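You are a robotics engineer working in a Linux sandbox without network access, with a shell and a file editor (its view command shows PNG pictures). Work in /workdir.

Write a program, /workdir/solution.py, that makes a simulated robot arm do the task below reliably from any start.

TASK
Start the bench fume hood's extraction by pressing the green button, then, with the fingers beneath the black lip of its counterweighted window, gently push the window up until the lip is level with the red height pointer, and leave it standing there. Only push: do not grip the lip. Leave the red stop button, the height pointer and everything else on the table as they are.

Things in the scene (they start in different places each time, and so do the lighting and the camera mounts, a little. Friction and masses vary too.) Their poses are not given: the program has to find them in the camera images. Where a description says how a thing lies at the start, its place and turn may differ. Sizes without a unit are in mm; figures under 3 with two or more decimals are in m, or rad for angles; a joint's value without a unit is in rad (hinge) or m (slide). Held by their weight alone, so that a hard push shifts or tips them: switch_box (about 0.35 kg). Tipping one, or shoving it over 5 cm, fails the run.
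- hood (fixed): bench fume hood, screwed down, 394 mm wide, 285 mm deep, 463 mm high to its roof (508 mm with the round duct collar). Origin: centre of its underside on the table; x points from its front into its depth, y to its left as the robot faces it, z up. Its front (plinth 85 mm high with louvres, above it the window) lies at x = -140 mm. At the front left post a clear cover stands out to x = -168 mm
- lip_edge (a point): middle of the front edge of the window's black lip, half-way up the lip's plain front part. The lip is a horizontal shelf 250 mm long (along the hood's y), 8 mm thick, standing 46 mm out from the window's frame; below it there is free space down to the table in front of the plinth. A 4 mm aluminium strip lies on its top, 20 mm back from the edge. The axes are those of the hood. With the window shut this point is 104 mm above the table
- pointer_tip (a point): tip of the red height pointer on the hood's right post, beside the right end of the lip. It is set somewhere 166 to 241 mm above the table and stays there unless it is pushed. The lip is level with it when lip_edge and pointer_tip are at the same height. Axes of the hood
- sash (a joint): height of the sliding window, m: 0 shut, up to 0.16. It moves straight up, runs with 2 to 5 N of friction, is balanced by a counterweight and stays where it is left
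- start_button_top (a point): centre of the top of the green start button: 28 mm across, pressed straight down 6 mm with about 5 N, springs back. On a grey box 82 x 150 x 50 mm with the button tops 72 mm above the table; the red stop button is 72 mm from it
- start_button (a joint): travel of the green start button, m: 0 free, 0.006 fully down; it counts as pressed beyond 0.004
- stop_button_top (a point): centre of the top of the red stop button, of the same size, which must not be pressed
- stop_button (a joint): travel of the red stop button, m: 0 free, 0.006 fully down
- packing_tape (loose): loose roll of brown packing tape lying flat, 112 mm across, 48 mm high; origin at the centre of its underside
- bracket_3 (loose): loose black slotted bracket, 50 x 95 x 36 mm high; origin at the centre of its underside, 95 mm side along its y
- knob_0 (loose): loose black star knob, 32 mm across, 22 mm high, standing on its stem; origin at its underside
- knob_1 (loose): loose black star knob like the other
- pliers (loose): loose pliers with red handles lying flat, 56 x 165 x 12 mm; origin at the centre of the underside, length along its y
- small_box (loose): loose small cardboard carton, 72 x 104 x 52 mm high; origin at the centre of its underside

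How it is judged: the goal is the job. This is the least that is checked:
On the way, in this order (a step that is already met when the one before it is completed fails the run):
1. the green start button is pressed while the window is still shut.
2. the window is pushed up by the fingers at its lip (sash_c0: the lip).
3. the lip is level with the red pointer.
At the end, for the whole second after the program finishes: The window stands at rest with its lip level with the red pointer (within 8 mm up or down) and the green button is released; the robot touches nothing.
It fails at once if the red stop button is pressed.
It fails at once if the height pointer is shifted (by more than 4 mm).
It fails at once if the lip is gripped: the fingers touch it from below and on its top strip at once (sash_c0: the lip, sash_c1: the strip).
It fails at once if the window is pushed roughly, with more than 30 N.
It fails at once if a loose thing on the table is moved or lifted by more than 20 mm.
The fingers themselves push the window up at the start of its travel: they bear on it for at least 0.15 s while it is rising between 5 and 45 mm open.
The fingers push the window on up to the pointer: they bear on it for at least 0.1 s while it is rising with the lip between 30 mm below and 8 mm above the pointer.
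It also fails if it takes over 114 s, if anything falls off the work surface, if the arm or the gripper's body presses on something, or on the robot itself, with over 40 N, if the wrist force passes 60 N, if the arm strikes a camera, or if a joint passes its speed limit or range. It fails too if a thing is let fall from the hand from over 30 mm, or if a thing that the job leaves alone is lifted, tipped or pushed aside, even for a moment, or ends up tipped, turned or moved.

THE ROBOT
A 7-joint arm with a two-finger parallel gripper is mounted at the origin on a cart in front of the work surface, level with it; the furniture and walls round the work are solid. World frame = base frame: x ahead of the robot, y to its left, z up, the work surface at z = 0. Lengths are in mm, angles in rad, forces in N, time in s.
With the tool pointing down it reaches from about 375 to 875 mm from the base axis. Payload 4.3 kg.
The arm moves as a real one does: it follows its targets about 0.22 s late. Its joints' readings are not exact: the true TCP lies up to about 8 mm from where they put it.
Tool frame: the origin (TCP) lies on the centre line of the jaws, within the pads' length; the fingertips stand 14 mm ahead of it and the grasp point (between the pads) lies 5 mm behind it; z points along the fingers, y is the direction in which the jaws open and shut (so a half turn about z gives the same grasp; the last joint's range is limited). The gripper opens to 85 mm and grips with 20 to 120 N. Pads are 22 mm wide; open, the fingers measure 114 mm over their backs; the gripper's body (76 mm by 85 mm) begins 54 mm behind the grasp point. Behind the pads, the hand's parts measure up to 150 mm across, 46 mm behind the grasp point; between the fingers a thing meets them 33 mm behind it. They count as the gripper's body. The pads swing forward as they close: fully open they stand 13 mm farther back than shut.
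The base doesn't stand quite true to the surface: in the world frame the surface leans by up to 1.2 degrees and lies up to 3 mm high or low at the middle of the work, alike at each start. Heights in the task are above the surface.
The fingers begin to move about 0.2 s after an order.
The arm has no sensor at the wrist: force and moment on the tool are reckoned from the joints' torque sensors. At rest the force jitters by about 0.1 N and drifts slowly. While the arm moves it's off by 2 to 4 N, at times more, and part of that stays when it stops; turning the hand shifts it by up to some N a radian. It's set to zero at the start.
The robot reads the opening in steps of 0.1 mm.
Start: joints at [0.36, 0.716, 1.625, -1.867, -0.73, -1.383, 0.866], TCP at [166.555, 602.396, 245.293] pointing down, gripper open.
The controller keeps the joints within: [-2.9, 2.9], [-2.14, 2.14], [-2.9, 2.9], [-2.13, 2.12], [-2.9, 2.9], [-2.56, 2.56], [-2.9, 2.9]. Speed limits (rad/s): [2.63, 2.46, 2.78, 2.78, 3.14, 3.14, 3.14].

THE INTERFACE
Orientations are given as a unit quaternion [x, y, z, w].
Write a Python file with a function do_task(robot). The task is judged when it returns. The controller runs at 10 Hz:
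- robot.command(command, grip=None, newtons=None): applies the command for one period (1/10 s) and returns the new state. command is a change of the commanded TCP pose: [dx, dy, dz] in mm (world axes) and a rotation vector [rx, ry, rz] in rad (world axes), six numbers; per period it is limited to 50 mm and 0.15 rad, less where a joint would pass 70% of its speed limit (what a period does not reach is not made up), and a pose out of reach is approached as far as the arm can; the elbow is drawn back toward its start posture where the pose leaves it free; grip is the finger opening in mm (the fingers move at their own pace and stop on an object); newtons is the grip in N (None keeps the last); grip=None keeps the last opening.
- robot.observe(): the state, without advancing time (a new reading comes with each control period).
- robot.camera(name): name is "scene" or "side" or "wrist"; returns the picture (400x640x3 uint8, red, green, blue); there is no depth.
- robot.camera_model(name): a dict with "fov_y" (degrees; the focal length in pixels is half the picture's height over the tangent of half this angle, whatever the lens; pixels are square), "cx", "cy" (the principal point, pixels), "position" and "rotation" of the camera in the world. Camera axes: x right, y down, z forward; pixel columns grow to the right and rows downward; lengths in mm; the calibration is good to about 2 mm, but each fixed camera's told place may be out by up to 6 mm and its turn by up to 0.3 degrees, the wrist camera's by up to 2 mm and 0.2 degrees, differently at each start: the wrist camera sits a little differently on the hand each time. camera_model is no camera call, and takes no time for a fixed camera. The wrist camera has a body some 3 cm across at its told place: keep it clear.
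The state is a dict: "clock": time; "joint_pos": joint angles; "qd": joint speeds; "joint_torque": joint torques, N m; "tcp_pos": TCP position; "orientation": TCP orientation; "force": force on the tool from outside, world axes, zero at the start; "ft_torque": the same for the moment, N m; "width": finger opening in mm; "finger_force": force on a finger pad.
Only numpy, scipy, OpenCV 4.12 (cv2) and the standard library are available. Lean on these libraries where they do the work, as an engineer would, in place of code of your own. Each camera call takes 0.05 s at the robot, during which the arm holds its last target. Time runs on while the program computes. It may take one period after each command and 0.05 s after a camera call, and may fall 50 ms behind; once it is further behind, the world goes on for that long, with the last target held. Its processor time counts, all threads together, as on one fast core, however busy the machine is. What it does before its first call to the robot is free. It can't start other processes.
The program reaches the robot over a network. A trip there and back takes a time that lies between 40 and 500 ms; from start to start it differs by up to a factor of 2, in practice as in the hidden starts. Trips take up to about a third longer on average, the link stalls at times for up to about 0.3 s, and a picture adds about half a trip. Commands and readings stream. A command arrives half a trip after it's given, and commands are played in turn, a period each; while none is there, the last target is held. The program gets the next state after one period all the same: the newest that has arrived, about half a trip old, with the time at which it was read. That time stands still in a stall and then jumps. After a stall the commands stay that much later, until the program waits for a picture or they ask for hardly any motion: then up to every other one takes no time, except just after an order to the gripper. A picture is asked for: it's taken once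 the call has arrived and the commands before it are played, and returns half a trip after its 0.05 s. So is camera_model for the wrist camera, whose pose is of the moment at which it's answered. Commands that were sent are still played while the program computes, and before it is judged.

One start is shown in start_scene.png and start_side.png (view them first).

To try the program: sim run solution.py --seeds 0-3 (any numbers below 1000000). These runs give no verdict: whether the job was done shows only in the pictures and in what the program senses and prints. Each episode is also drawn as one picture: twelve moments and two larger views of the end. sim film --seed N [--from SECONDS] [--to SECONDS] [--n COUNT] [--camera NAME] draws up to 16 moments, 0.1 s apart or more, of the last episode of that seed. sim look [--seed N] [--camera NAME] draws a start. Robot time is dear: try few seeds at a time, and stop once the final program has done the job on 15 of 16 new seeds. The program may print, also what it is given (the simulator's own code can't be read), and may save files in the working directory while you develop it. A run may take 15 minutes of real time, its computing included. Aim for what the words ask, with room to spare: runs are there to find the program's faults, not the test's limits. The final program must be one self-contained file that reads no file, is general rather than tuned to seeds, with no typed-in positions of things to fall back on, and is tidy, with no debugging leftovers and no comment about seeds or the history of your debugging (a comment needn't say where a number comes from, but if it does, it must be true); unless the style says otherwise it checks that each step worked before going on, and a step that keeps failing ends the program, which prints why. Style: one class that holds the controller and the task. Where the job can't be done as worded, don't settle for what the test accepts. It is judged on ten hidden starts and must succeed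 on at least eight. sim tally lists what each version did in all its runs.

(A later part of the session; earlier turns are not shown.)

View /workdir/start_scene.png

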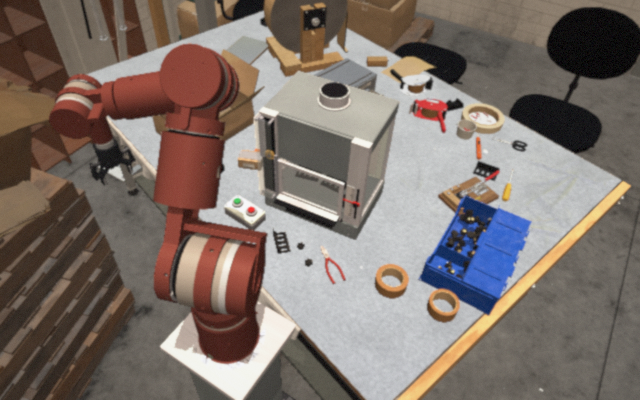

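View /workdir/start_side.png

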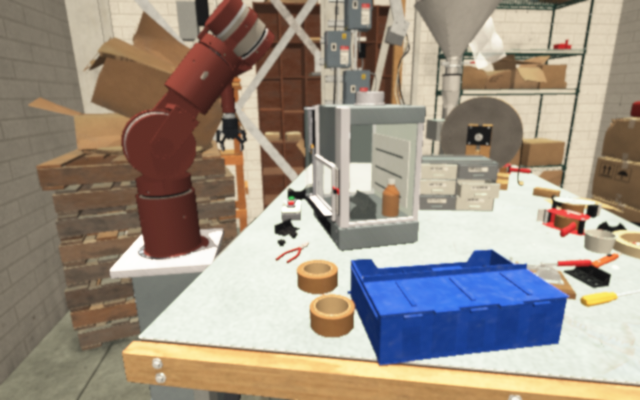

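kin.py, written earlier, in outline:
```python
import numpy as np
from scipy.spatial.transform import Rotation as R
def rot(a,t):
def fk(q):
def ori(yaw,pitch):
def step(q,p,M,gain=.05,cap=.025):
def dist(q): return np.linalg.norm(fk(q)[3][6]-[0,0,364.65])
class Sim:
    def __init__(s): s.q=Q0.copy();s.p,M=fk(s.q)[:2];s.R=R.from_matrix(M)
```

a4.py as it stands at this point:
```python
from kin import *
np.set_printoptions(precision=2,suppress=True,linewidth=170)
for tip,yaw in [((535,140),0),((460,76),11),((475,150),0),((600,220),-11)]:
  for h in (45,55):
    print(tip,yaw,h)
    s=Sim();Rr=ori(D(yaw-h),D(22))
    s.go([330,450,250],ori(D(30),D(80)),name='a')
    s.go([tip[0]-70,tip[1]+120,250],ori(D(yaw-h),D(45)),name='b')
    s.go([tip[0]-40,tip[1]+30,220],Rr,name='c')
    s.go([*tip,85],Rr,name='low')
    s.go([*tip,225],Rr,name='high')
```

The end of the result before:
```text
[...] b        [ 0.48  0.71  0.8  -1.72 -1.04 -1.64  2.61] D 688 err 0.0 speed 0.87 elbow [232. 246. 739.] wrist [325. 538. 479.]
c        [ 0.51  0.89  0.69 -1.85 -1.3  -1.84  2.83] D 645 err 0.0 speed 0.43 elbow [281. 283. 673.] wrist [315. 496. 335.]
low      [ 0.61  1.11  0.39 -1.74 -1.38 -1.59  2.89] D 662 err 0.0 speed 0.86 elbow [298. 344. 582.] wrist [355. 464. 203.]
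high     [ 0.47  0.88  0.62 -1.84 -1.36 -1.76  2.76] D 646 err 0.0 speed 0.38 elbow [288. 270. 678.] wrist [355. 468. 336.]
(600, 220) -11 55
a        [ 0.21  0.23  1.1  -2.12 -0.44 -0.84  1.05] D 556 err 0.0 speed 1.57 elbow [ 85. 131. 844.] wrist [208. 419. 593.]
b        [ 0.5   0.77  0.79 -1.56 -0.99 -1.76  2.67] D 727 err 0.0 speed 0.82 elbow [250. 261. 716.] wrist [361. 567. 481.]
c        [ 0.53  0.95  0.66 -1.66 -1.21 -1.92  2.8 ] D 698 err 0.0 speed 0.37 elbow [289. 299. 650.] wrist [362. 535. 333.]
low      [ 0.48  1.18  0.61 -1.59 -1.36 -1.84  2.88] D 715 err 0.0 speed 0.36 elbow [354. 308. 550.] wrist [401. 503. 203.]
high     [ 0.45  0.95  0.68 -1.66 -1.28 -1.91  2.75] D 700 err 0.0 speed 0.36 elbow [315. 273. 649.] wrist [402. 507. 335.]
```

```bash
cd /workdir; cat > a4.py <<'E'
from kin import *
np.set_printoptions(precision=2,suppress=True,linewidth=170)
for tip,yaw in [((535,-70),0),((460,0),-11),((475,-70),0),((600,-140),11)]:
  for h in (45,55):
    print(tip,yaw,h)
    s=Sim();Rr=ori(D(yaw+h),D(22))
    s.go([330,420,250],ori(D(40),D(85)),name='a')
    s.go([380,150,250],ori(D(20),D(85)),name='a')
    s.go([350,-150,250],ori(D(0),D(85)),name='a')
    s.go([tip[0]-70,tip[1]-120,250],ori(D(yaw+h),D(45)),name='b')
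    s.go([tip[0]-40,tip[1]-30,220],Rr,name='c')
    s.go([*tip,85],Rr,name='low')
    s.go([*tip,225],Rr,name='high')
E
python3 a4.py
```

```text
(535, -70) 0 45
a        [ 0.02  0.23  1.26 -2.12 -0.34 -0.9   0.77] D 559 err 0.0 speed 1.43 elbow [107. 113. 844.] wrist [237. 407. 603.]
a        [ 0.47  0.13  0.04 -2.12 -0.03 -0.81  0.18] D 449 err 0.0 speed 1.19 elbow [  7. 127. 853.] wrist [316. 199. 606.]
a        [ 0.1   0.22 -0.44 -2.04  0.17 -0.82 -0.45] D 428 err 0.0 speed 0.54 elbow [ 98. 120. 845.] wrist [348. -88. 610.]
b        [-1.01  0.41  0.2  -1.91  0.84 -1.06 -2.13] D 487 err 0.0 speed 1.55 elbow [ 197. -107.  816.] wrist [ 341. -366.  545.]
c        [-1.18  0.66  0.37 -2.09  1.2  -1.07 -2.63] D 424 err 0.0 speed 0.88 elbow [ 216. -238.  753.] wrist [ 311. -369.  386.]
low      [-1.13  1.    0.42 -2.02  1.3  -0.88 -2.88] D 452 err 0.0 speed 0.53 elbow [ 276. -328.  630.] wrist [ 352. -348.  236.]
high     [-1.12  0.65  0.43 -2.09  1.27 -1.   -2.6 ] D 428 err 0.0 speed 0.55 elbow [ 228. -221.  756.] wrist [ 351. -338.  392.]
(535, -70) 0 55
a        [ 0.02  0.23  1.26 -2.12 -0.34 -0.9   0.77] D 559 err 0.0 speed 1.43 elbow [107. 113. 844.] wrist [237. 407. 603.]
a        [ 0.47  0.13  0.04 -2.12 -0.03 -0.81  0.18] D 449 err 0.0 speed 1.19 elbow [  7. 127. 853.] wrist [316. 199. 606.]
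a        [ 0.1   0.22 -0.44 -2.04  0.17 -0.82 -0.45] D 428 err 0.0 speed 0.54 elbow [ 98. 120. 845.] wrist [348. -88. 610.]
b        [-1.06  0.45  0.31 -1.84  0.72 -1.14 -2.14] D 529 err 0.0 speed 1.45 elbow [ 201. -134.  807.] wrist [ 373. -385.  545.]
c        [-1.27  0.69  0.57 -2.    0.97 -1.07 -2.46] D 481 err 0.0 speed 0.60 elbow [ 198. -268.  743.] wrist [ 357. -390.  395.]
low      [-1.27  1.03  0.69 -1.96  0.9  -0.78 -2.55] D 507 err 0.0 speed 0.50 elbow [ 231. -368.  620.] wrist [ 399. -364.  255.]
high     [-1.32  0.7   0.78 -2.03  0.96 -0.92 -2.36] D 486 err 0.0 speed 0.50 elbow [ 186. -281.  739.] wrist [ 395. -356.  405.]
(460, 0) -11 45
a        [ 0.02  0.23  1.26 -2.12 -0.34 -0.9   0.77] D 559 err 0.0 speed 1.43 elbow [107. 113. 844.] wrist [237. 407. 603.]
a        [ 0.47  0.13  0.04 -2.12 -0.03 -0.81  0.18] D 449 err 0.0 speed 1.19 elbow [  7. 127. 853.] wrist [316. 199. 606.]
a        [ 0.1   0.22 -0.44 -2.04  0.17 -0.82 -0.45] D 428 err 0.0 speed 0.54 elbow [ 98. 120. 845.] wrist [348. -88. 610.]
b        [-0.57  0.37 -0.43 -2.12  1.13 -1.09 -2.35] D 347 err 0.0 speed 1.94 elbow [208.  -2. 824.] wrist [ 236. -282.  539.]
c        [-0.26  1.58 -1.34 -2.12  1.94 -2.55 -2.89] D 305 err 40.4 speed 5.20 elbow [504. -20. 358.] wrist [ 217. -301.  372.]
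low      [-0.12  1.74 -1.05 -2.12  2.26 -2.4  -2.89] D 321 err 40.3 speed 1.18 elbow [495.  51. 281.] wrist [ 240. -254.  228.]
high     [-0.23  1.27 -1.04 -2.12  1.86 -2.13 -2.89] D 309 err 45.4 speed 0.91 elbow [483.   1. 509.] wrist [ 243. -286.  362.]
(460, 0) -11 55
a        [ 0.02  0.23  1.26 -2.12 -0.34 -0.9   0.77] D 559 err 0.0 speed 1.43 elbow [107. 113. 844.] wrist [237. 407. 603.]
a        [ 0.47  0.13  0.04 -2.12 -0.03 -0.81  0.18] D 449 err 0.0 speed 1.19 elbow [  7. 127. 853.] wrist [316. 199. 606.]
a        [ 0.1   0.22 -0.44 -2.04  0.17 -0.82 -0.45] D 428 err 0.0 speed 0.54 elbow [ 98. 120. 845.] wrist [348. -88. 610.]
b        [-0.74  0.35 -0.2  -2.07  0.98 -1.12 -2.34] D 388 err 0.0 speed 1.69 elbow [201. -34. 826.] wrist [ 266. -307.  539.]
c        [-0.61  0.78 -0.45 -2.12  1.41 -1.53 -2.89] D 339 err 24.3 speed 1.56 elbow [ 347. -110.  714.] wrist [ 250. -319.  385.]
low      [-1.25  1.01  0.52 -2.12  1.24 -0.78 -2.89] D 424 err 69.4 speed 1.71 elbow [ 235. -360.  628.] wrist [ 321. -339.  237.]
high     [-0.36  0.88 -0.63 -2.12  1.59 -1.66 -2.89] D 326 err 69.1 speed 1.98 elbow [394. -32. 678.] wrist [ 279. -277.  382.]
(475, -70) 0 45
a        [ 0.02  0.23  1.26 -2.12 -0.34 -0.9   0.77] D 559 err 0.0 speed 1.43 elbow [107. 113. 844.] wrist [237. 407. 603.]
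a        [ 0.47  0.13  0.04 -2.12 -0.03 -0.81  0.18] D 449 err 0.0 speed 1.19 elbow [  7. 127. 853.] wrist [316. 199. 606.]
a        [ 0.1   0.22 -0.44 -2.04  0.17 -0.82 -0.45] D 428 err 0.0 speed 0.54 elbow [ 98. 120. 845.] wrist [348. -88. 610.]
b        [-0.98  0.4   0.01 -1.96  0.86 -1.14 -2.27] D 455 err 0.0 speed 1.67 elbow [199. -96. 818.] wrist [ 284. -374.  541.]
c        [-1.11  0.67  0.12 -2.12  1.19 -1.23 -2.76] D 390 err 0.0 speed 0.84 elbow [ 235. -224.  751.] wrist [ 252. -374.  379.]
low      [-1.32  1.01  0.52 -2.12  1.18 -0.8  -2.89] D 426 err 10.4 speed 1.04 elbow [ 212. -375.  627.] wrist [ 299. -358.  235.]
high     [-1.    0.66  0.11 -2.12  1.28 -1.19 -2.74] D 388 err 10.3 speed 1.08 elbow [ 255. -192.  755.] wrist [ 292. -343.  385.]
(475, -70) 0 55
a        [ 0.02  0.23  1.26 -2.12 -0.34 -0.9   0.77] D 559 err 0.0 speed 1.43 elbow [107. 113. 844.] wrist [237. 407. 603.]
a        [ 0.47  0.13  0.04 -2.12 -0.03 -0.81  0.18] D 449 err 0.0 speed 1.19 elbow [  7. 127. 853.] wrist [316. 199. 606.]
a        [ 0.1   0.22 -0.44 -2.04  0.17 -0.82 -0.45] D 428 err 0.0 speed 0.54 elbow [ 98. 120. 845.] wrist [348. -88. 610.]
b        [-1.08  0.42  0.2  -1.91  0.73 -1.19 -2.26] D 495 err 0.0 speed 1.56 elbow [ 192. -125.  814.] wrist [ 317. -392.  542.]
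c        [-1.23  0.67  0.37 -2.05  0.98 -1.19 -2.6 ] D 446 err 0.0 speed 0.60 elbow [ 206. -251.  750.] wrist [ 300. -396.  388.]
low      [-1.19  0.99  0.44 -2.    1.02 -0.94 -2.77] D 468 err 0.0 speed 0.50 elbow [ 255. -342.  634.] wrist [ 342. -372.  243.]
high     [-1.2   0.66  0.46 -2.07  1.04 -1.1  -2.55] D 445 err 0.0 speed 0.52 elbow [ 212. -239.  755.] wrist [ 340. -364.  395.]
(600, -140) 11 45
a        [ 0.02  0.23  1.26 -2.12 -0.34 -0.9   0.77] D 559 err 0.0 speed 1.43 elbow [107. 113. 844.] wrist [237. 407. 603.]
a        [ 0.47  0.13  0.04 -2.12 -0.03 -0.81  0.18] D 449 err 0.0 speed 1.19 elbow [  7. 127. 853.] wrist [316. 199. 606.]
a        [ 0.1   0.22 -0.44 -2.04  0.17 -0.82 -0.45] D 428 err 0.0 speed 0.54 elbow [ 98. 120. 845.] wrist [348. -88. 610.]
b        [-1.14  0.59  0.48 -1.61  0.57 -1.18 -1.97] D 625 err 0.0 speed 1.30 elbow [ 214. -201.  775.] wrist [ 435. -448.  549.]
c        [-1.43  0.82  0.89 -1.81  0.7  -1.01 -2.13] D 582 err 0.0 speed 0.44 elbow [ 161. -341.  700.] wrist [ 416. -448.  409.]
low      [-1.45  1.16  1.06 -1.83  0.37 -0.73 -2.  ] D 604 err 0.0 speed 0.46 elbow [ 166. -434.  560.] wrist [ 451. -412.  278.]
high     [-1.61  1.    1.38 -1.94  0.31 -0.74 -1.68] D 587 err 0.0 speed 0.35 elbow [  93. -417.  633.] wrist [ 435. -399.  423.]
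(600, -140) 11 55
a        [ 0.02  0.23  1.26 -2.12 -0.34 -0.9   0.77] D 559 err 0.0 speed 1.43 elbow [107. 113. 844.] wrist [237. 407. 603.]
a        [ 0.47  0.13  0.04 -2.12 -0.03 -0.81  0.18] D 449 err 0.0 speed 1.19 elbow [  7. 127. 853.] wrist [316. 199. 606.]
a        [ 0.1   0.22 -0.44 -2.04  0.17 -0.82 -0.45] D 428 err 0.0 speed 0.54 elbow [ 98. 120. 845.] wrist [348. -88. 610.]
b        [-1.15  0.65  0.56 -1.51  0.45 -1.3  -1.98] D 666 err 0.0 speed 1.24 elbow [ 222. -226.  757.] wrist [ 470. -462.  549.]
c        [-1.4   0.89  0.95 -1.68  0.52 -1.16 -2.02] D 636 err 0.0 speed 0.40 elbow [ 175. -359.  673.] wrist [ 462. -465.  412.]
low      [-1.42  1.22  1.12 -1.7   0.17 -0.93 -1.88] D 659 err 0.0 speed 0.43 elbow [ 181. -440.  532.] wrist [ 494. -430.  281.]
high     [-1.59  1.12  1.48 -1.82  0.08 -0.96 -1.53] D 643 err 0.0 speed 0.34 elbow [ 103. -446.  577.] wrist [ 473. -419.  424.]
```

```bash
cd /workdir; cat > a5.py <<'E'
from kin import *
import pickle,glob
np.set_printoptions(precision=2,suppress=True,linewidth=170)
def ray(m,u,v):
    f=200/np.tan(np.radians(m['fov_y'])/2);r=R.from_quat(m['rotation']).apply([(u-m['cx'])/f,(v-m['cy'])/f,1]);return m['position'],r/np.linalg.norm(r)
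def tri(rs):
    A=sum(np.eye(3)-np.outer(d,d) for o,d in rs);return np.linalg.solve(A,sum(o-d*(d@o) for o,d in rs))
d=pickle.load(open(glob.glob('d/p0*')[0],'rb'));L,P=pickle.load(open(sorted(glob.glob('d/k_*'))[-1],'rb'))
print('pallet corner',tri([ray(d['wrist'][1],289,50),ray(P[0][2],215,55)]))
for u,v in [(135,265),(110,215),(135,320),(0,215),(50,210)]:
    o,r=ray(d['scene'][1],u,v);print([ (o+r*(z-o[2])/r[2]).round() for z in (0,150,300)])
s=Sim()
s.go([330,420,250],ori(D(50),D(88)),name='fold')
s.go([350,150,250],ori(D(20),D(90)),name='a')
s.go([340,-150,250],ori(D(-30),D(90)),name='a')
s.go([342,-239,170],ori(D(-70),D(90)),name='hov')
s.go([342,-239,80],ori(D(-70),D(90)),name='press')
s.go([340,-150,250],ori(D(-30),D(90)),name='a')
s.go([350,150,250],ori(D(0),D(90)),name='a')
s.go([420,250,250],ori(D(-40),D(60)),name='a')
Rr=ori(D(-56),D(22))*R.from_rotvec([0,0,-D(22)])
s.go([470,190,230],Rr,name='c')
s.go([500,170,130],Rr,name='c')
s.go([555,130,85],Rr,name='c')
s.go([555,130,225],Rr,name='c')
E
python3 a5.py
```

```text
pallet corner [ 123.81  802.43 -707.33]
[array([ 41., 451.,   0.]), array([-18., 341., 150.]), array([-78., 230., 300.])]
[array([169., 701.,   0.]), array([ 96., 564., 150.]), array([ 23., 427., 300.])]
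[array([-120.,  300.,    0.]), array([-162.,  205.,  150.]), array([-204.,  111.,  300.])]
[array([ -38., 1079.,    0.]), array([-89., 901., 150.]), array([-140.,  723.,  300.])]
[array([ 74., 928.,   0.]), array([ 12., 766., 150.]), array([-51., 605., 300.])]
fold     [-0.17  0.34  1.58 -2.12 -0.42 -1.03  0.75] D 576 err 0.0 speed 0.69 elbow [181.  80. 829.] wrist [253. 407. 607.]
a        [ 0.45  0.12  0.1  -2.12 -0.01 -0.9   0.2 ] D 452 err 0.0 speed 1.41 elbow [  6. 126. 853.] wrist [314. 209. 609.]
a        [ 0.06  0.24 -0.39 -2.02  0.12 -0.9   0.13] D 445 err 0.0 speed 0.51 elbow [111. 117. 843.] wrist [367. -86. 609.]
hov      [-0.2   0.47 -0.38 -1.99  0.25 -0.73  0.49] D 448 err 0.0 speed 0.32 elbow [239.  63. 804.] wrist [ 388. -187.  529.]
press    [-0.29  0.61 -0.27 -2.06  0.32 -0.51  0.42] D 424 err 0.0 speed 0.50 elbow [304.  23. 767.] wrist [ 392. -191.  439.]
a        [-0.06  0.19 -0.25 -2.05  0.06 -0.9   0.18] D 445 err 0.0 speed 0.45 elbow [102. 104. 847.] wrist [363. -85. 609.]
a        [ 0.59  0.16 -0.07 -2.08  0.01 -0.9   0.52] D 452 err 0.0 speed 0.89 elbow [  4. 136. 850.] wrist [316. 210. 609.]
a        [ 1.15  0.41 -0.2  -2.01 -0.59 -0.87  2.08] D 502 err 0.0 speed 1.51 elbow [-20. 225. 816.] wrist [221. 373. 531.]
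c        [ 1.14  0.83 -0.11 -1.95 -0.97 -1.3   2.38] D 546 err 0.0 speed 0.48 elbow [ 52. 375. 698.] wrist [225. 438. 341.]
c        [ 0.97  0.98  0.   -1.97 -1.13 -1.27  2.57] D 554 err 0.0 speed 0.35 elbow [140. 401. 637.] wrist [255. 412. 253.]
c        [ 0.78  1.06  0.07 -1.96 -1.32 -1.28  2.64] D 567 err 0.0 speed 0.37 elbow [229. 380. 605.] wrist [310. 370. 212.]
c        [ 0.75  0.78  0.12 -2.02 -1.25 -1.37  2.44] D 548 err 0.0 speed 0.43 elbow [179. 317. 714.] wrist [310. 376. 339.]
```

```bash
cd /workdir; cat lib0.txt > p1.py; cat >> p1.py <<'E'
def do_task(robot):
    a=A(robot);D=np.radians
    def go(p,Rr,pic=True,**k):
        a.go(p,Rr,v=30,w=.08,**k);a.wait(5)
        if pic:a.pic('wrist')
        save('g');assert np.linalg.norm(a.st['tcp_pos']-a.p)<15
    go([240,400,250],ori(D(55),D(90)),grip=0)
    go([350,150,250],ori(D(20),D(90)),False)
    go([360,0,230],ori(D(-8),D(72)))
    go([340,-150,250],ori(D(-30),D(90)),False)
    Rb=ori(D(-70),D(90))
    go([342-45,-239-16,150],Rb)
    go([342+45,-239+16,150],Rb)
    go([342-9,-239+25,110],Rb)
    G=[]
    for n,im,m,s in PICS[-3:]:
        h=cv2.cvtColor(im,cv2.COLOR_RGB2HSV);k=cv2.inRange(h,(50,110,50),(85,255,255));v,u=np.nonzero(k)
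        f=200/np.tan(D(m['fov_y'])/2);r=R.from_quat(m['rotation']).apply([(u.mean()-m['cx'])/f,(v.mean()-m['cy'])/f,1]);G.append((m['position'],r/np.linalg.norm(r)))
    g=np.linalg.solve(sum(np.eye(3)-np.outer(d,d) for o,d in G),sum(o-d*(d@o) for o,d in G));print('green',g)
    go(g+[0,0,24],Rb);f0=a.st['force'].copy()
    for i in range(70):
        a.p[2]-=.4;st=a.cmd([0,0,-.4,0,0,0]);print(round(st['clock'],2),round(a.p[2],1),st['tcp_pos'][2].round(2),(st['force']-f0).round(1))
        if st['force'][2]-f0[2]>11:break
    for i in range(8):
        st=a.cmd(np.zeros(6));print(round(st['clock'],2),round(a.p[2],1),st['tcp_pos'][2].round(2),(st['force']-f0).round(1))
    a.pic('wrist')
    go(g+[0,0,100],Rb,False)
    go([340,-150,250],ori(D(-30),D(90)),False)
    go([350,150,250],ori(D(0),D(90)),False)
    go([420,250,250],ori(D(-40),D(60)))
    Rr=ori(D(-56),D(22))*R.from_rotvec([0,0,-D(22)])
    go([450,230,230],Rr)
    go([470,120,230],Rr)
    go([500,170,130],Rr);a.pic('scene','side')
    go([480,220,130],Rr);save('g')
E
sim run p1.py --seeds 0; cat > show.py <<'E'
import pickle,glob,cv2,sys,numpy as np
L,P=pickle.load(open(sorted(glob.glob('d/g_*'))[-1],'rb'))
I=[p[1] for p in P]
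while len(I)%3:I.append(I[0]*0)
cv2.imwrite('m.png',np.vstack([np.hstack(I[i:i+3]) for i in range(0,len(I),3)])[:,:,::-1])
E
python3 show.py
```

View /workdir/m.png

```text
seed 0: stopped at 7.79 s: the program stopped with an error, or used up its computing time (7.79 s)
  peaks (forces smoothed over 0.04 s; joint_speed as a share of its limit): {'wrist_N': 2.01, 'joint_speed': 0.67}
  printed:
    Traceback (most recent call last):
      File "/workdir/p1.py", line 36, in do_task
        go([340,-150,250],ori(D(-30),D(90)),False)
        ~~^^^^^^^^^^^^^^^^^^^^^^^^^^^^^^^^^^^^^^^^
      File "/workdir/p1.py", line 32, in go
        save('g');assert np.linalg.norm(a.st['tcp_pos']-a.p)<15
                         ^^^^^^^^^^^^^^^^^^^^^^^^^^^^^^^^^^^^^^
    AssertionError
    1.6 err [-2.6 10.5 -0.2] [-0.004  0.001  0.016] q [ 0.33  0.16  1.01 -2.12 -0.17 -0.95  0.45] F [ 2.8  0.5 -0.3]
    4.0 err [-9.6  5.5 -5.4] [-0.01   0.017  0.021] q [ 0.5   0.14  0.07 -2.12 -0.01 -0.9   0.2 ] F [ 4.5 -3.8 -1. ]
    5.7 err [-0.3  8.  -0.7] [-0.011  0.008  0.022] q [ 1.16  0.63 -1.23 -2.12  0.93 -0.65 -0.51] F [ 7.  -9.   2.2]
    7.7 err [-13.8   9.7  -5.2] [0.013 0.024 0.007] q [ 0.43  0.58 -0.99 -1.89  0.57 -1.02 -0.3 ] F [  7.3 -11.   -2.5]
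seed 0 drawn, picture: /workdir/pics/film_21_0.png
1 run
```

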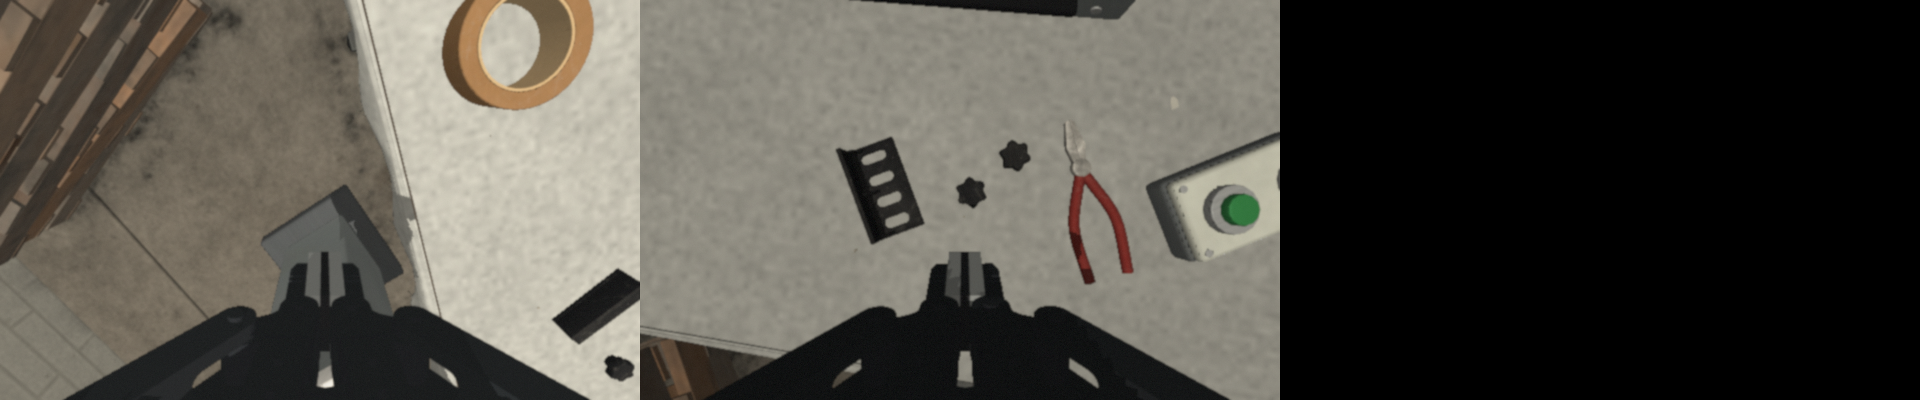

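```bash
cd /workdir; python3 - <<'E'
s=open('p1.py').read()
s=s.replace("""        a.go(p,Rr,v=30,w=.08,**k);a.wait(5)
""","""        a.go(p,Rr,v=18,w=.07,**k);a.wait(7)
        if np.linalg.norm(a.st['tcp_pos']-a.p)>2:
            a.wait(3);a.p=a.st['tcp_pos'].copy();a.R=R.from_quat(a.st['orientation']);a.go(p,Rr);a.wait(7)
""").replace("    go([360,0,230],ori(D(-8),D(72)))\n","")
open('p1.py','w').write(s)
E
sim run p1.py --seeds 0;python3 show.py
```

View /workdir/m.png

```text
seed 0: ran (45.04 s)
  peaks (forces smoothed over 0.04 s; joint_speed as a share of its limit): {'wrist_N': 52.19, 'joint_speed': 0.55}
  printed:
    2.5 err [1.2 3.2 2.6] [ 0.006 -0.004 -0.001] q [ 0.36  0.14  0.94 -2.12 -0.14 -0.93  0.42] F [ 2.4  1.2 -2.7]
    2.8 err [0.9 3.  2.2] [ 0.005 -0.003 -0.   ] q [ 0.36  0.14  0.94 -2.12 -0.14 -0.93  0.42] F [ 2.8  1.  -2.6]
    3.7 err [-0.1  0.  -0.4] [-0.     0.001  0.   ] q [ 0.39  0.15  0.91 -2.12 -0.14 -0.93  0.42] F [ 2.1  0.9 -1.6]
    7.2 err [-5.7 -5.2 -4.5] [-0.007  0.012  0.001] q [ 0.48  0.13  0.05 -2.12 -0.01 -0.9   0.19] F [ 4.4 -2.3 -1.2]
    7.5 err [-1.5 -3.  -2.2] [-0.003  0.005  0.   ] q [ 0.48  0.14  0.05 -2.11 -0.01 -0.9   0.19] F [ 5.6 -4.1 -1.8]
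    8.4 err [ 1.  -1.4  0. ] [-0.    -0.    -0.004] q [ 0.48  0.13  0.05 -2.11 -0.01 -0.9   0.19] F [ 5.7 -4.6 -1.2]
    11.8 err [0.7 0.6 0.4] [-0.    -0.001  0.001] q [ 0.08  0.25 -0.42 -2.01  0.13 -0.91  0.12] F [  4.6 -11.5  -2.3]
    14.1 err [0.9 0.7 0.7] [-0.001 -0.001  0.001] q [-0.22  0.52 -0.49 -2.03  0.38 -0.68  0.28] F [  0.5 -15.5  -0.5]
    16.1 err [ 0.2 -0.   1. ] [ 0.    -0.001 -0.002] q [-0.16  0.53 -0.34 -1.93  0.26 -0.72  0.56] F [  1.6 -15.   -1.4]
    18.0 err [ 0.5 -0.4  0.2] [-0.001 -0.    -0.002] q [-0.22  0.53 -0.3  -2.1   0.29 -0.55  0.49] F [  0.4 -17.7  -2.6]
    green [ 360.36290746 -233.11090069   68.51523746]
    19.6 err [-0.   0.4 -0.2] [-0.001  0.    -0.001] q [-0.26  0.6  -0.27 -2.03  0.29 -0.55  0.49] F [  2.4 -15.3  -0.5]
    20.06 92.1 92.84 [-0.2  0.1  0.2]
    20.17 91.7 92.84 [-0.3  0.2  0.2]
    20.26 91.3 92.84 [-0.2  0.3  0.2]
    20.37 90.9 92.84 [-0.4  0.   0.3]
    20.47 90.5 92.8 [-0.1  0.   0.1]
    20.57 90.1 92.69 [0.  0.  0.1]
    20.66 89.7 92.63 [0.1 0.2 0. ]
    20.76 89.3 92.39 [0.  0.2 0.6]
    20.86 88.9 91.68 [-0.  -0.   0.9]
    20.96 88.5 90.83 [-0.1  0.1  0.6]
    21.06 88.1 90.17 [-0.4 -0.1  0.6]
    21.16 87.7 89.75 [-1.4 -0.3  2.2]
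    21.26 87.3 89.45 [-1.5  0.5  2.7]
    21.36 86.9 89.11 [-1.8  0.7  3.3]
    21.46 86.5 88.73 [-1.9  1.2  3.1]
    21.56 86.1 88.27 [ 0.6 -0.1  3.1]
    21.67 85.7 87.65 [ 1.1 -0.5  2.9]
    21.76 85.3 87.17 [ 1.3 -0.2  3.5]
    21.85 84.9 86.76 [ 1.7 -0.3  3.9]
    21.96 84.5 86.31 [ 1.4 -0.5  4.1]
    22.06 84.1 85.89 [ 1.2 -0.6  4.6]
    22.16 83.7 85.47 [ 1.3 -0.8  4.7]
    22.26 83.3 85.05 [ 1.2 -0.8  4.8]
    22.36 82.9 84.66 [ 1.2 -0.6  5.3]
    22.46 82.5 84.25 [ 1.4 -0.6  5.4]
    22.56 82.1 83.85 [ 1.6 -1.1  6.7]
    22.66 81.7 83.57 [ 0.9  1.  20.9]
    22.76 81.7 83.39 [-0.1  2.9 30.1]
    22.86 81.7 83.22 [-1.   4.7 39.5]
    22.96 81.7 83.06 [-1.7  6.1 48.5]
    23.05 81.7 83.0 [-2.   6.6 52. ]
    23.15 81.7 82.99 [-2.3  6.7 52.2]
    23.27 81.7 82.99 [-2.5  6.8 52.3]
    23.36 81.7 82.99 [-2.6  6.8 52.5]
    23.46 81.7 82.99 [-2.6  6.8 52.6]
    25.4 err [-0.1 -0.1 -0.7] [-0.002  0.001 -0.001] q [-0.2   0.47 -0.34 -1.97  0.22 -0.74  0.55] F [  1.8 -16.2  -2.1]
    27.7 err [ 0.4 -0.2 -0.3] [-0.     0.    -0.003] q [-0.07  0.19 -0.24 -2.06  0.06 -0.9   0.19] F [  6.3 -12.2  -1.3]
    31.1 err [ 0.6 -0.5  0.3] [ 0.    -0.001 -0.002] q [ 0.61  0.17 -0.09 -2.07  0.02 -0.9   0.51] F [ 6.8 -8.7  1.1]
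    33.8 err [0.5 0.1 0.7] [ 0.001 -0.001 -0.   ] q [ 1.24  0.45 -0.32 -1.98 -0.53 -0.84  2.03] F [  4.3 -12.2   3.4]
    36.7 err [0.8 0.1 1. ] [ 0.001 -0.001 -0.   ] q [ 1.13  0.82 -0.01 -1.9  -0.94 -1.41  2.39] F [ 2.6 -8.   8. ]
    38.9 err [0.8 0.5 0.3] [-0.    -0.001  0.001] q [ 1.09  0.78 -0.15 -2.12 -1.07 -1.2   2.47] F [ 4.2 -9.2  7.1]
    41.1 err [ 1.1  1.1 -0.3] [ 0.001 -0.001  0.   ] q [ 1.02  1.   -0.06 -1.95 -1.1  -1.22  2.55] F [ 2.1 -7.3  8.7]
    43.3 err [1.1 0.  0.5] [ 0.001 -0.001 -0.002] q [ 0.96  0.98  0.14 -1.9  -1.09 -1.41  2.57] F [ 3.6 -8.2  7.9]
seed 0 drawn, picture: /workdir/pics/film_22_0.png
1 run
```

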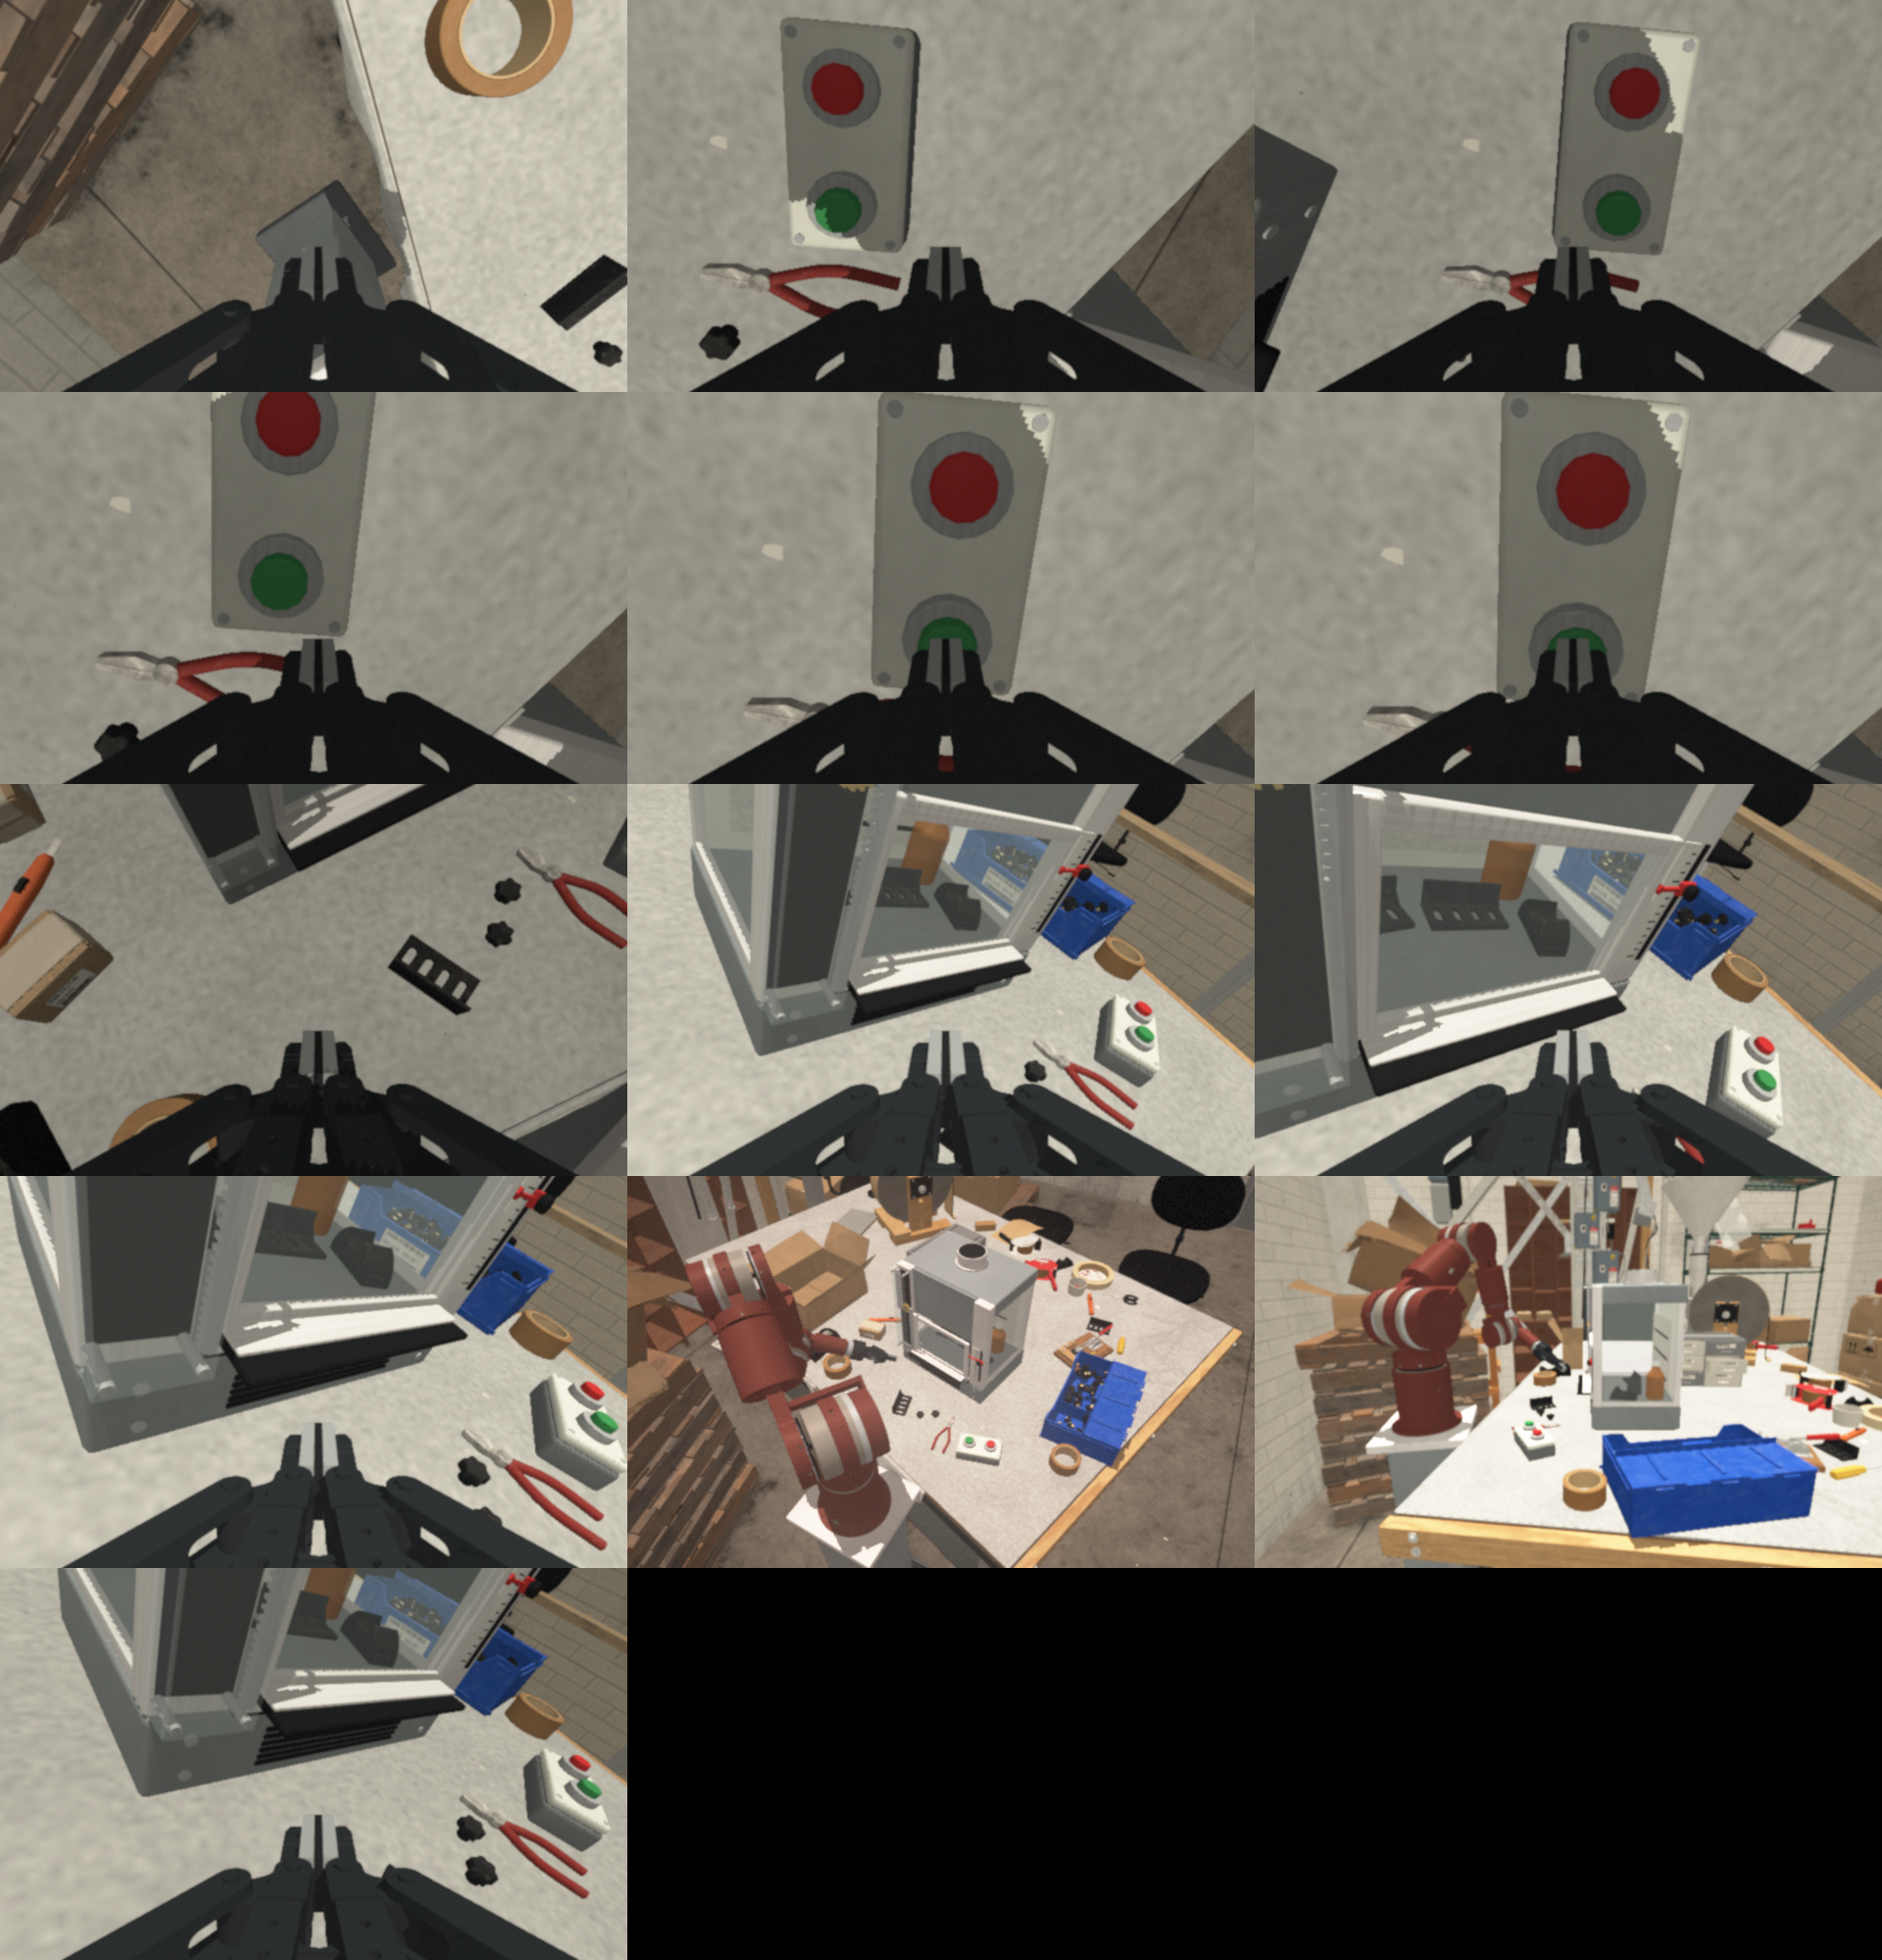

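```bash
cd /workdir; cat > a6.py <<'E'
from kin import *
import pickle,glob,cv2
np.set_printoptions(precision=2,suppress=True,linewidth=170)
L,P=pickle.load(open(sorted(glob.glob('d/g_*'))[-1],'rb'))
def ray(m,u,v):
    f=200/np.tan(np.radians(m['fov_y'])/2);r=R.from_quat(m['rotation']).apply([(u-m['cx'])/f,(v-m['cy'])/f,1]);return m['position'],r/np.linalg.norm(r)
def tri(rs):
    A=sum(np.eye(3)-np.outer(d,d) for o,d in rs);x=np.linalg.solve(A,sum(o-d*(d@o) for o,d in rs));return x,np.array([np.linalg.norm(np.cross(x-o,d)) for o,d in rs])
G={};Rd={}
for i in range(1,6):
    n,im,m,s=P[i];a=im.astype(float);f=200/np.tan(np.radians(m['fov_y'])/2)
    for nm,k,S in (('g',(a[...,1]>1.35*a[...,0]+5)&(a[...,1]>1.2*a[...,2]),G),('r',(a[...,0]>1.9*a[...,1]+10),Rd)):
        c=max(cv2.findContours(k.astype('u1'),cv2.RETR_EXTERNAL,cv2.CHAIN_APPROX_NONE)[0],key=cv2.contourArea)
        mm=cv2.moments(c);u,v=mm['m10']/mm['m00'],mm['m01']/mm['m00'];o,d=ray(m,u,v);S[i]=(o,d)
        pts=np.array([(lambda o,d:(o+d*(72-o[2])/d[2])[:2])(*ray(m,*p)) for p in c[:,0]],'f4');e=cv2.fitEllipse(pts)
        print(i,nm,round(u,1),round(v,1),np.array(e[0]),np.array(e[1]),o)
for pr in [(1,2),(1,3),(2,3)]: print('g',pr,tri([G[i] for i in pr]))
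for pr in [(1,2),(1,4),(2,4),(1,5)]: print('r',pr,tri([Rd[i] for i in pr]))
def z(i,x,y,w=160,h=100,k=5): return cv2.resize(P[i][1][y:y+h,x:x+w,::-1],None,fx=k,fy=k,interpolation=cv2.INTER_CUBIC).astype(float)**.7*5.3
cv2.imwrite('m.png',np.vstack([np.hstack([z(7,380,40),z(8,360,55)]),np.hstack([z(8,60,230),z(8,270,160)]),np.hstack([z(9,170,140),z(9,360,90)]),np.hstack([z(9,470,0),z(1,130,160)])]))
E
python3 a6.py 2>&1 | grep -v WARN
```

View /workdir/m.png

```text
1 g 214.6 214.1 [ 359.83 -235.08] [26.45 29.91] [ 322.52 -326.11  278.34]
1 r 213.8 90.5 [ 378.67 -304.15] [26.66 28.21] [ 322.52 -326.11  278.34]
2 g 370.6 217.1 [ 360.92 -233.4 ] [26.63 28.79] [ 412.68 -294.15  278.41]
2 r 387.4 94.6 [ 379.16 -302.45] [26.41 27.1 ] [ 412.68 -294.15  278.41]
3 g 284.7 193.0 [ 360.18 -233.62] [26.73 28.46] [ 358.8  -285.32  238.21]
3 r 293.8 30.4 [ 378.7  -302.46] [25.75 27.29] [ 358.8  -285.32  238.21]
4 g 327.1 245.9 [ 361.6  -239.03] [20.02 25.21] [ 386.24 -304.3   221.01]
4 r 342.9 97.1 [ 378.27 -303.38] [26.89 26.93] [ 386.24 -304.3   221.01]
5 g 331.2 251.6 [ 361.25 -240.39] [15.19 22.19] [ 386.16 -304.6   211.14]
5 r 344.8 100.9 [ 377.52 -302.63] [26.92 26.95] [ 386.16 -304.6   211.14]
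g (1, 2) (array([ 360.38, -233.19,   68.5 ]), array([0.58, 0.58]))
g (1, 3) (array([ 360.57, -232.74,   66.97]), array([0.42, 0.42]))
g (2, 3) (array([ 360.3 , -232.88,   68.98]), array([0.12, 0.12]))
r (1, 2) (array([ 379.13, -303.48,   69.84]), array([0.73, 0.73]))
r (1, 4) (array([ 378.53, -304.09,   72.46]), array([0.38, 0.38]))
r (2, 4) (array([ 377.75, -303.4 ,   62.06]), array([0.31, 0.31]))
r (1, 5) (array([ 378.  , -303.82,   74.04]), array([0.82, 0.82]))
```

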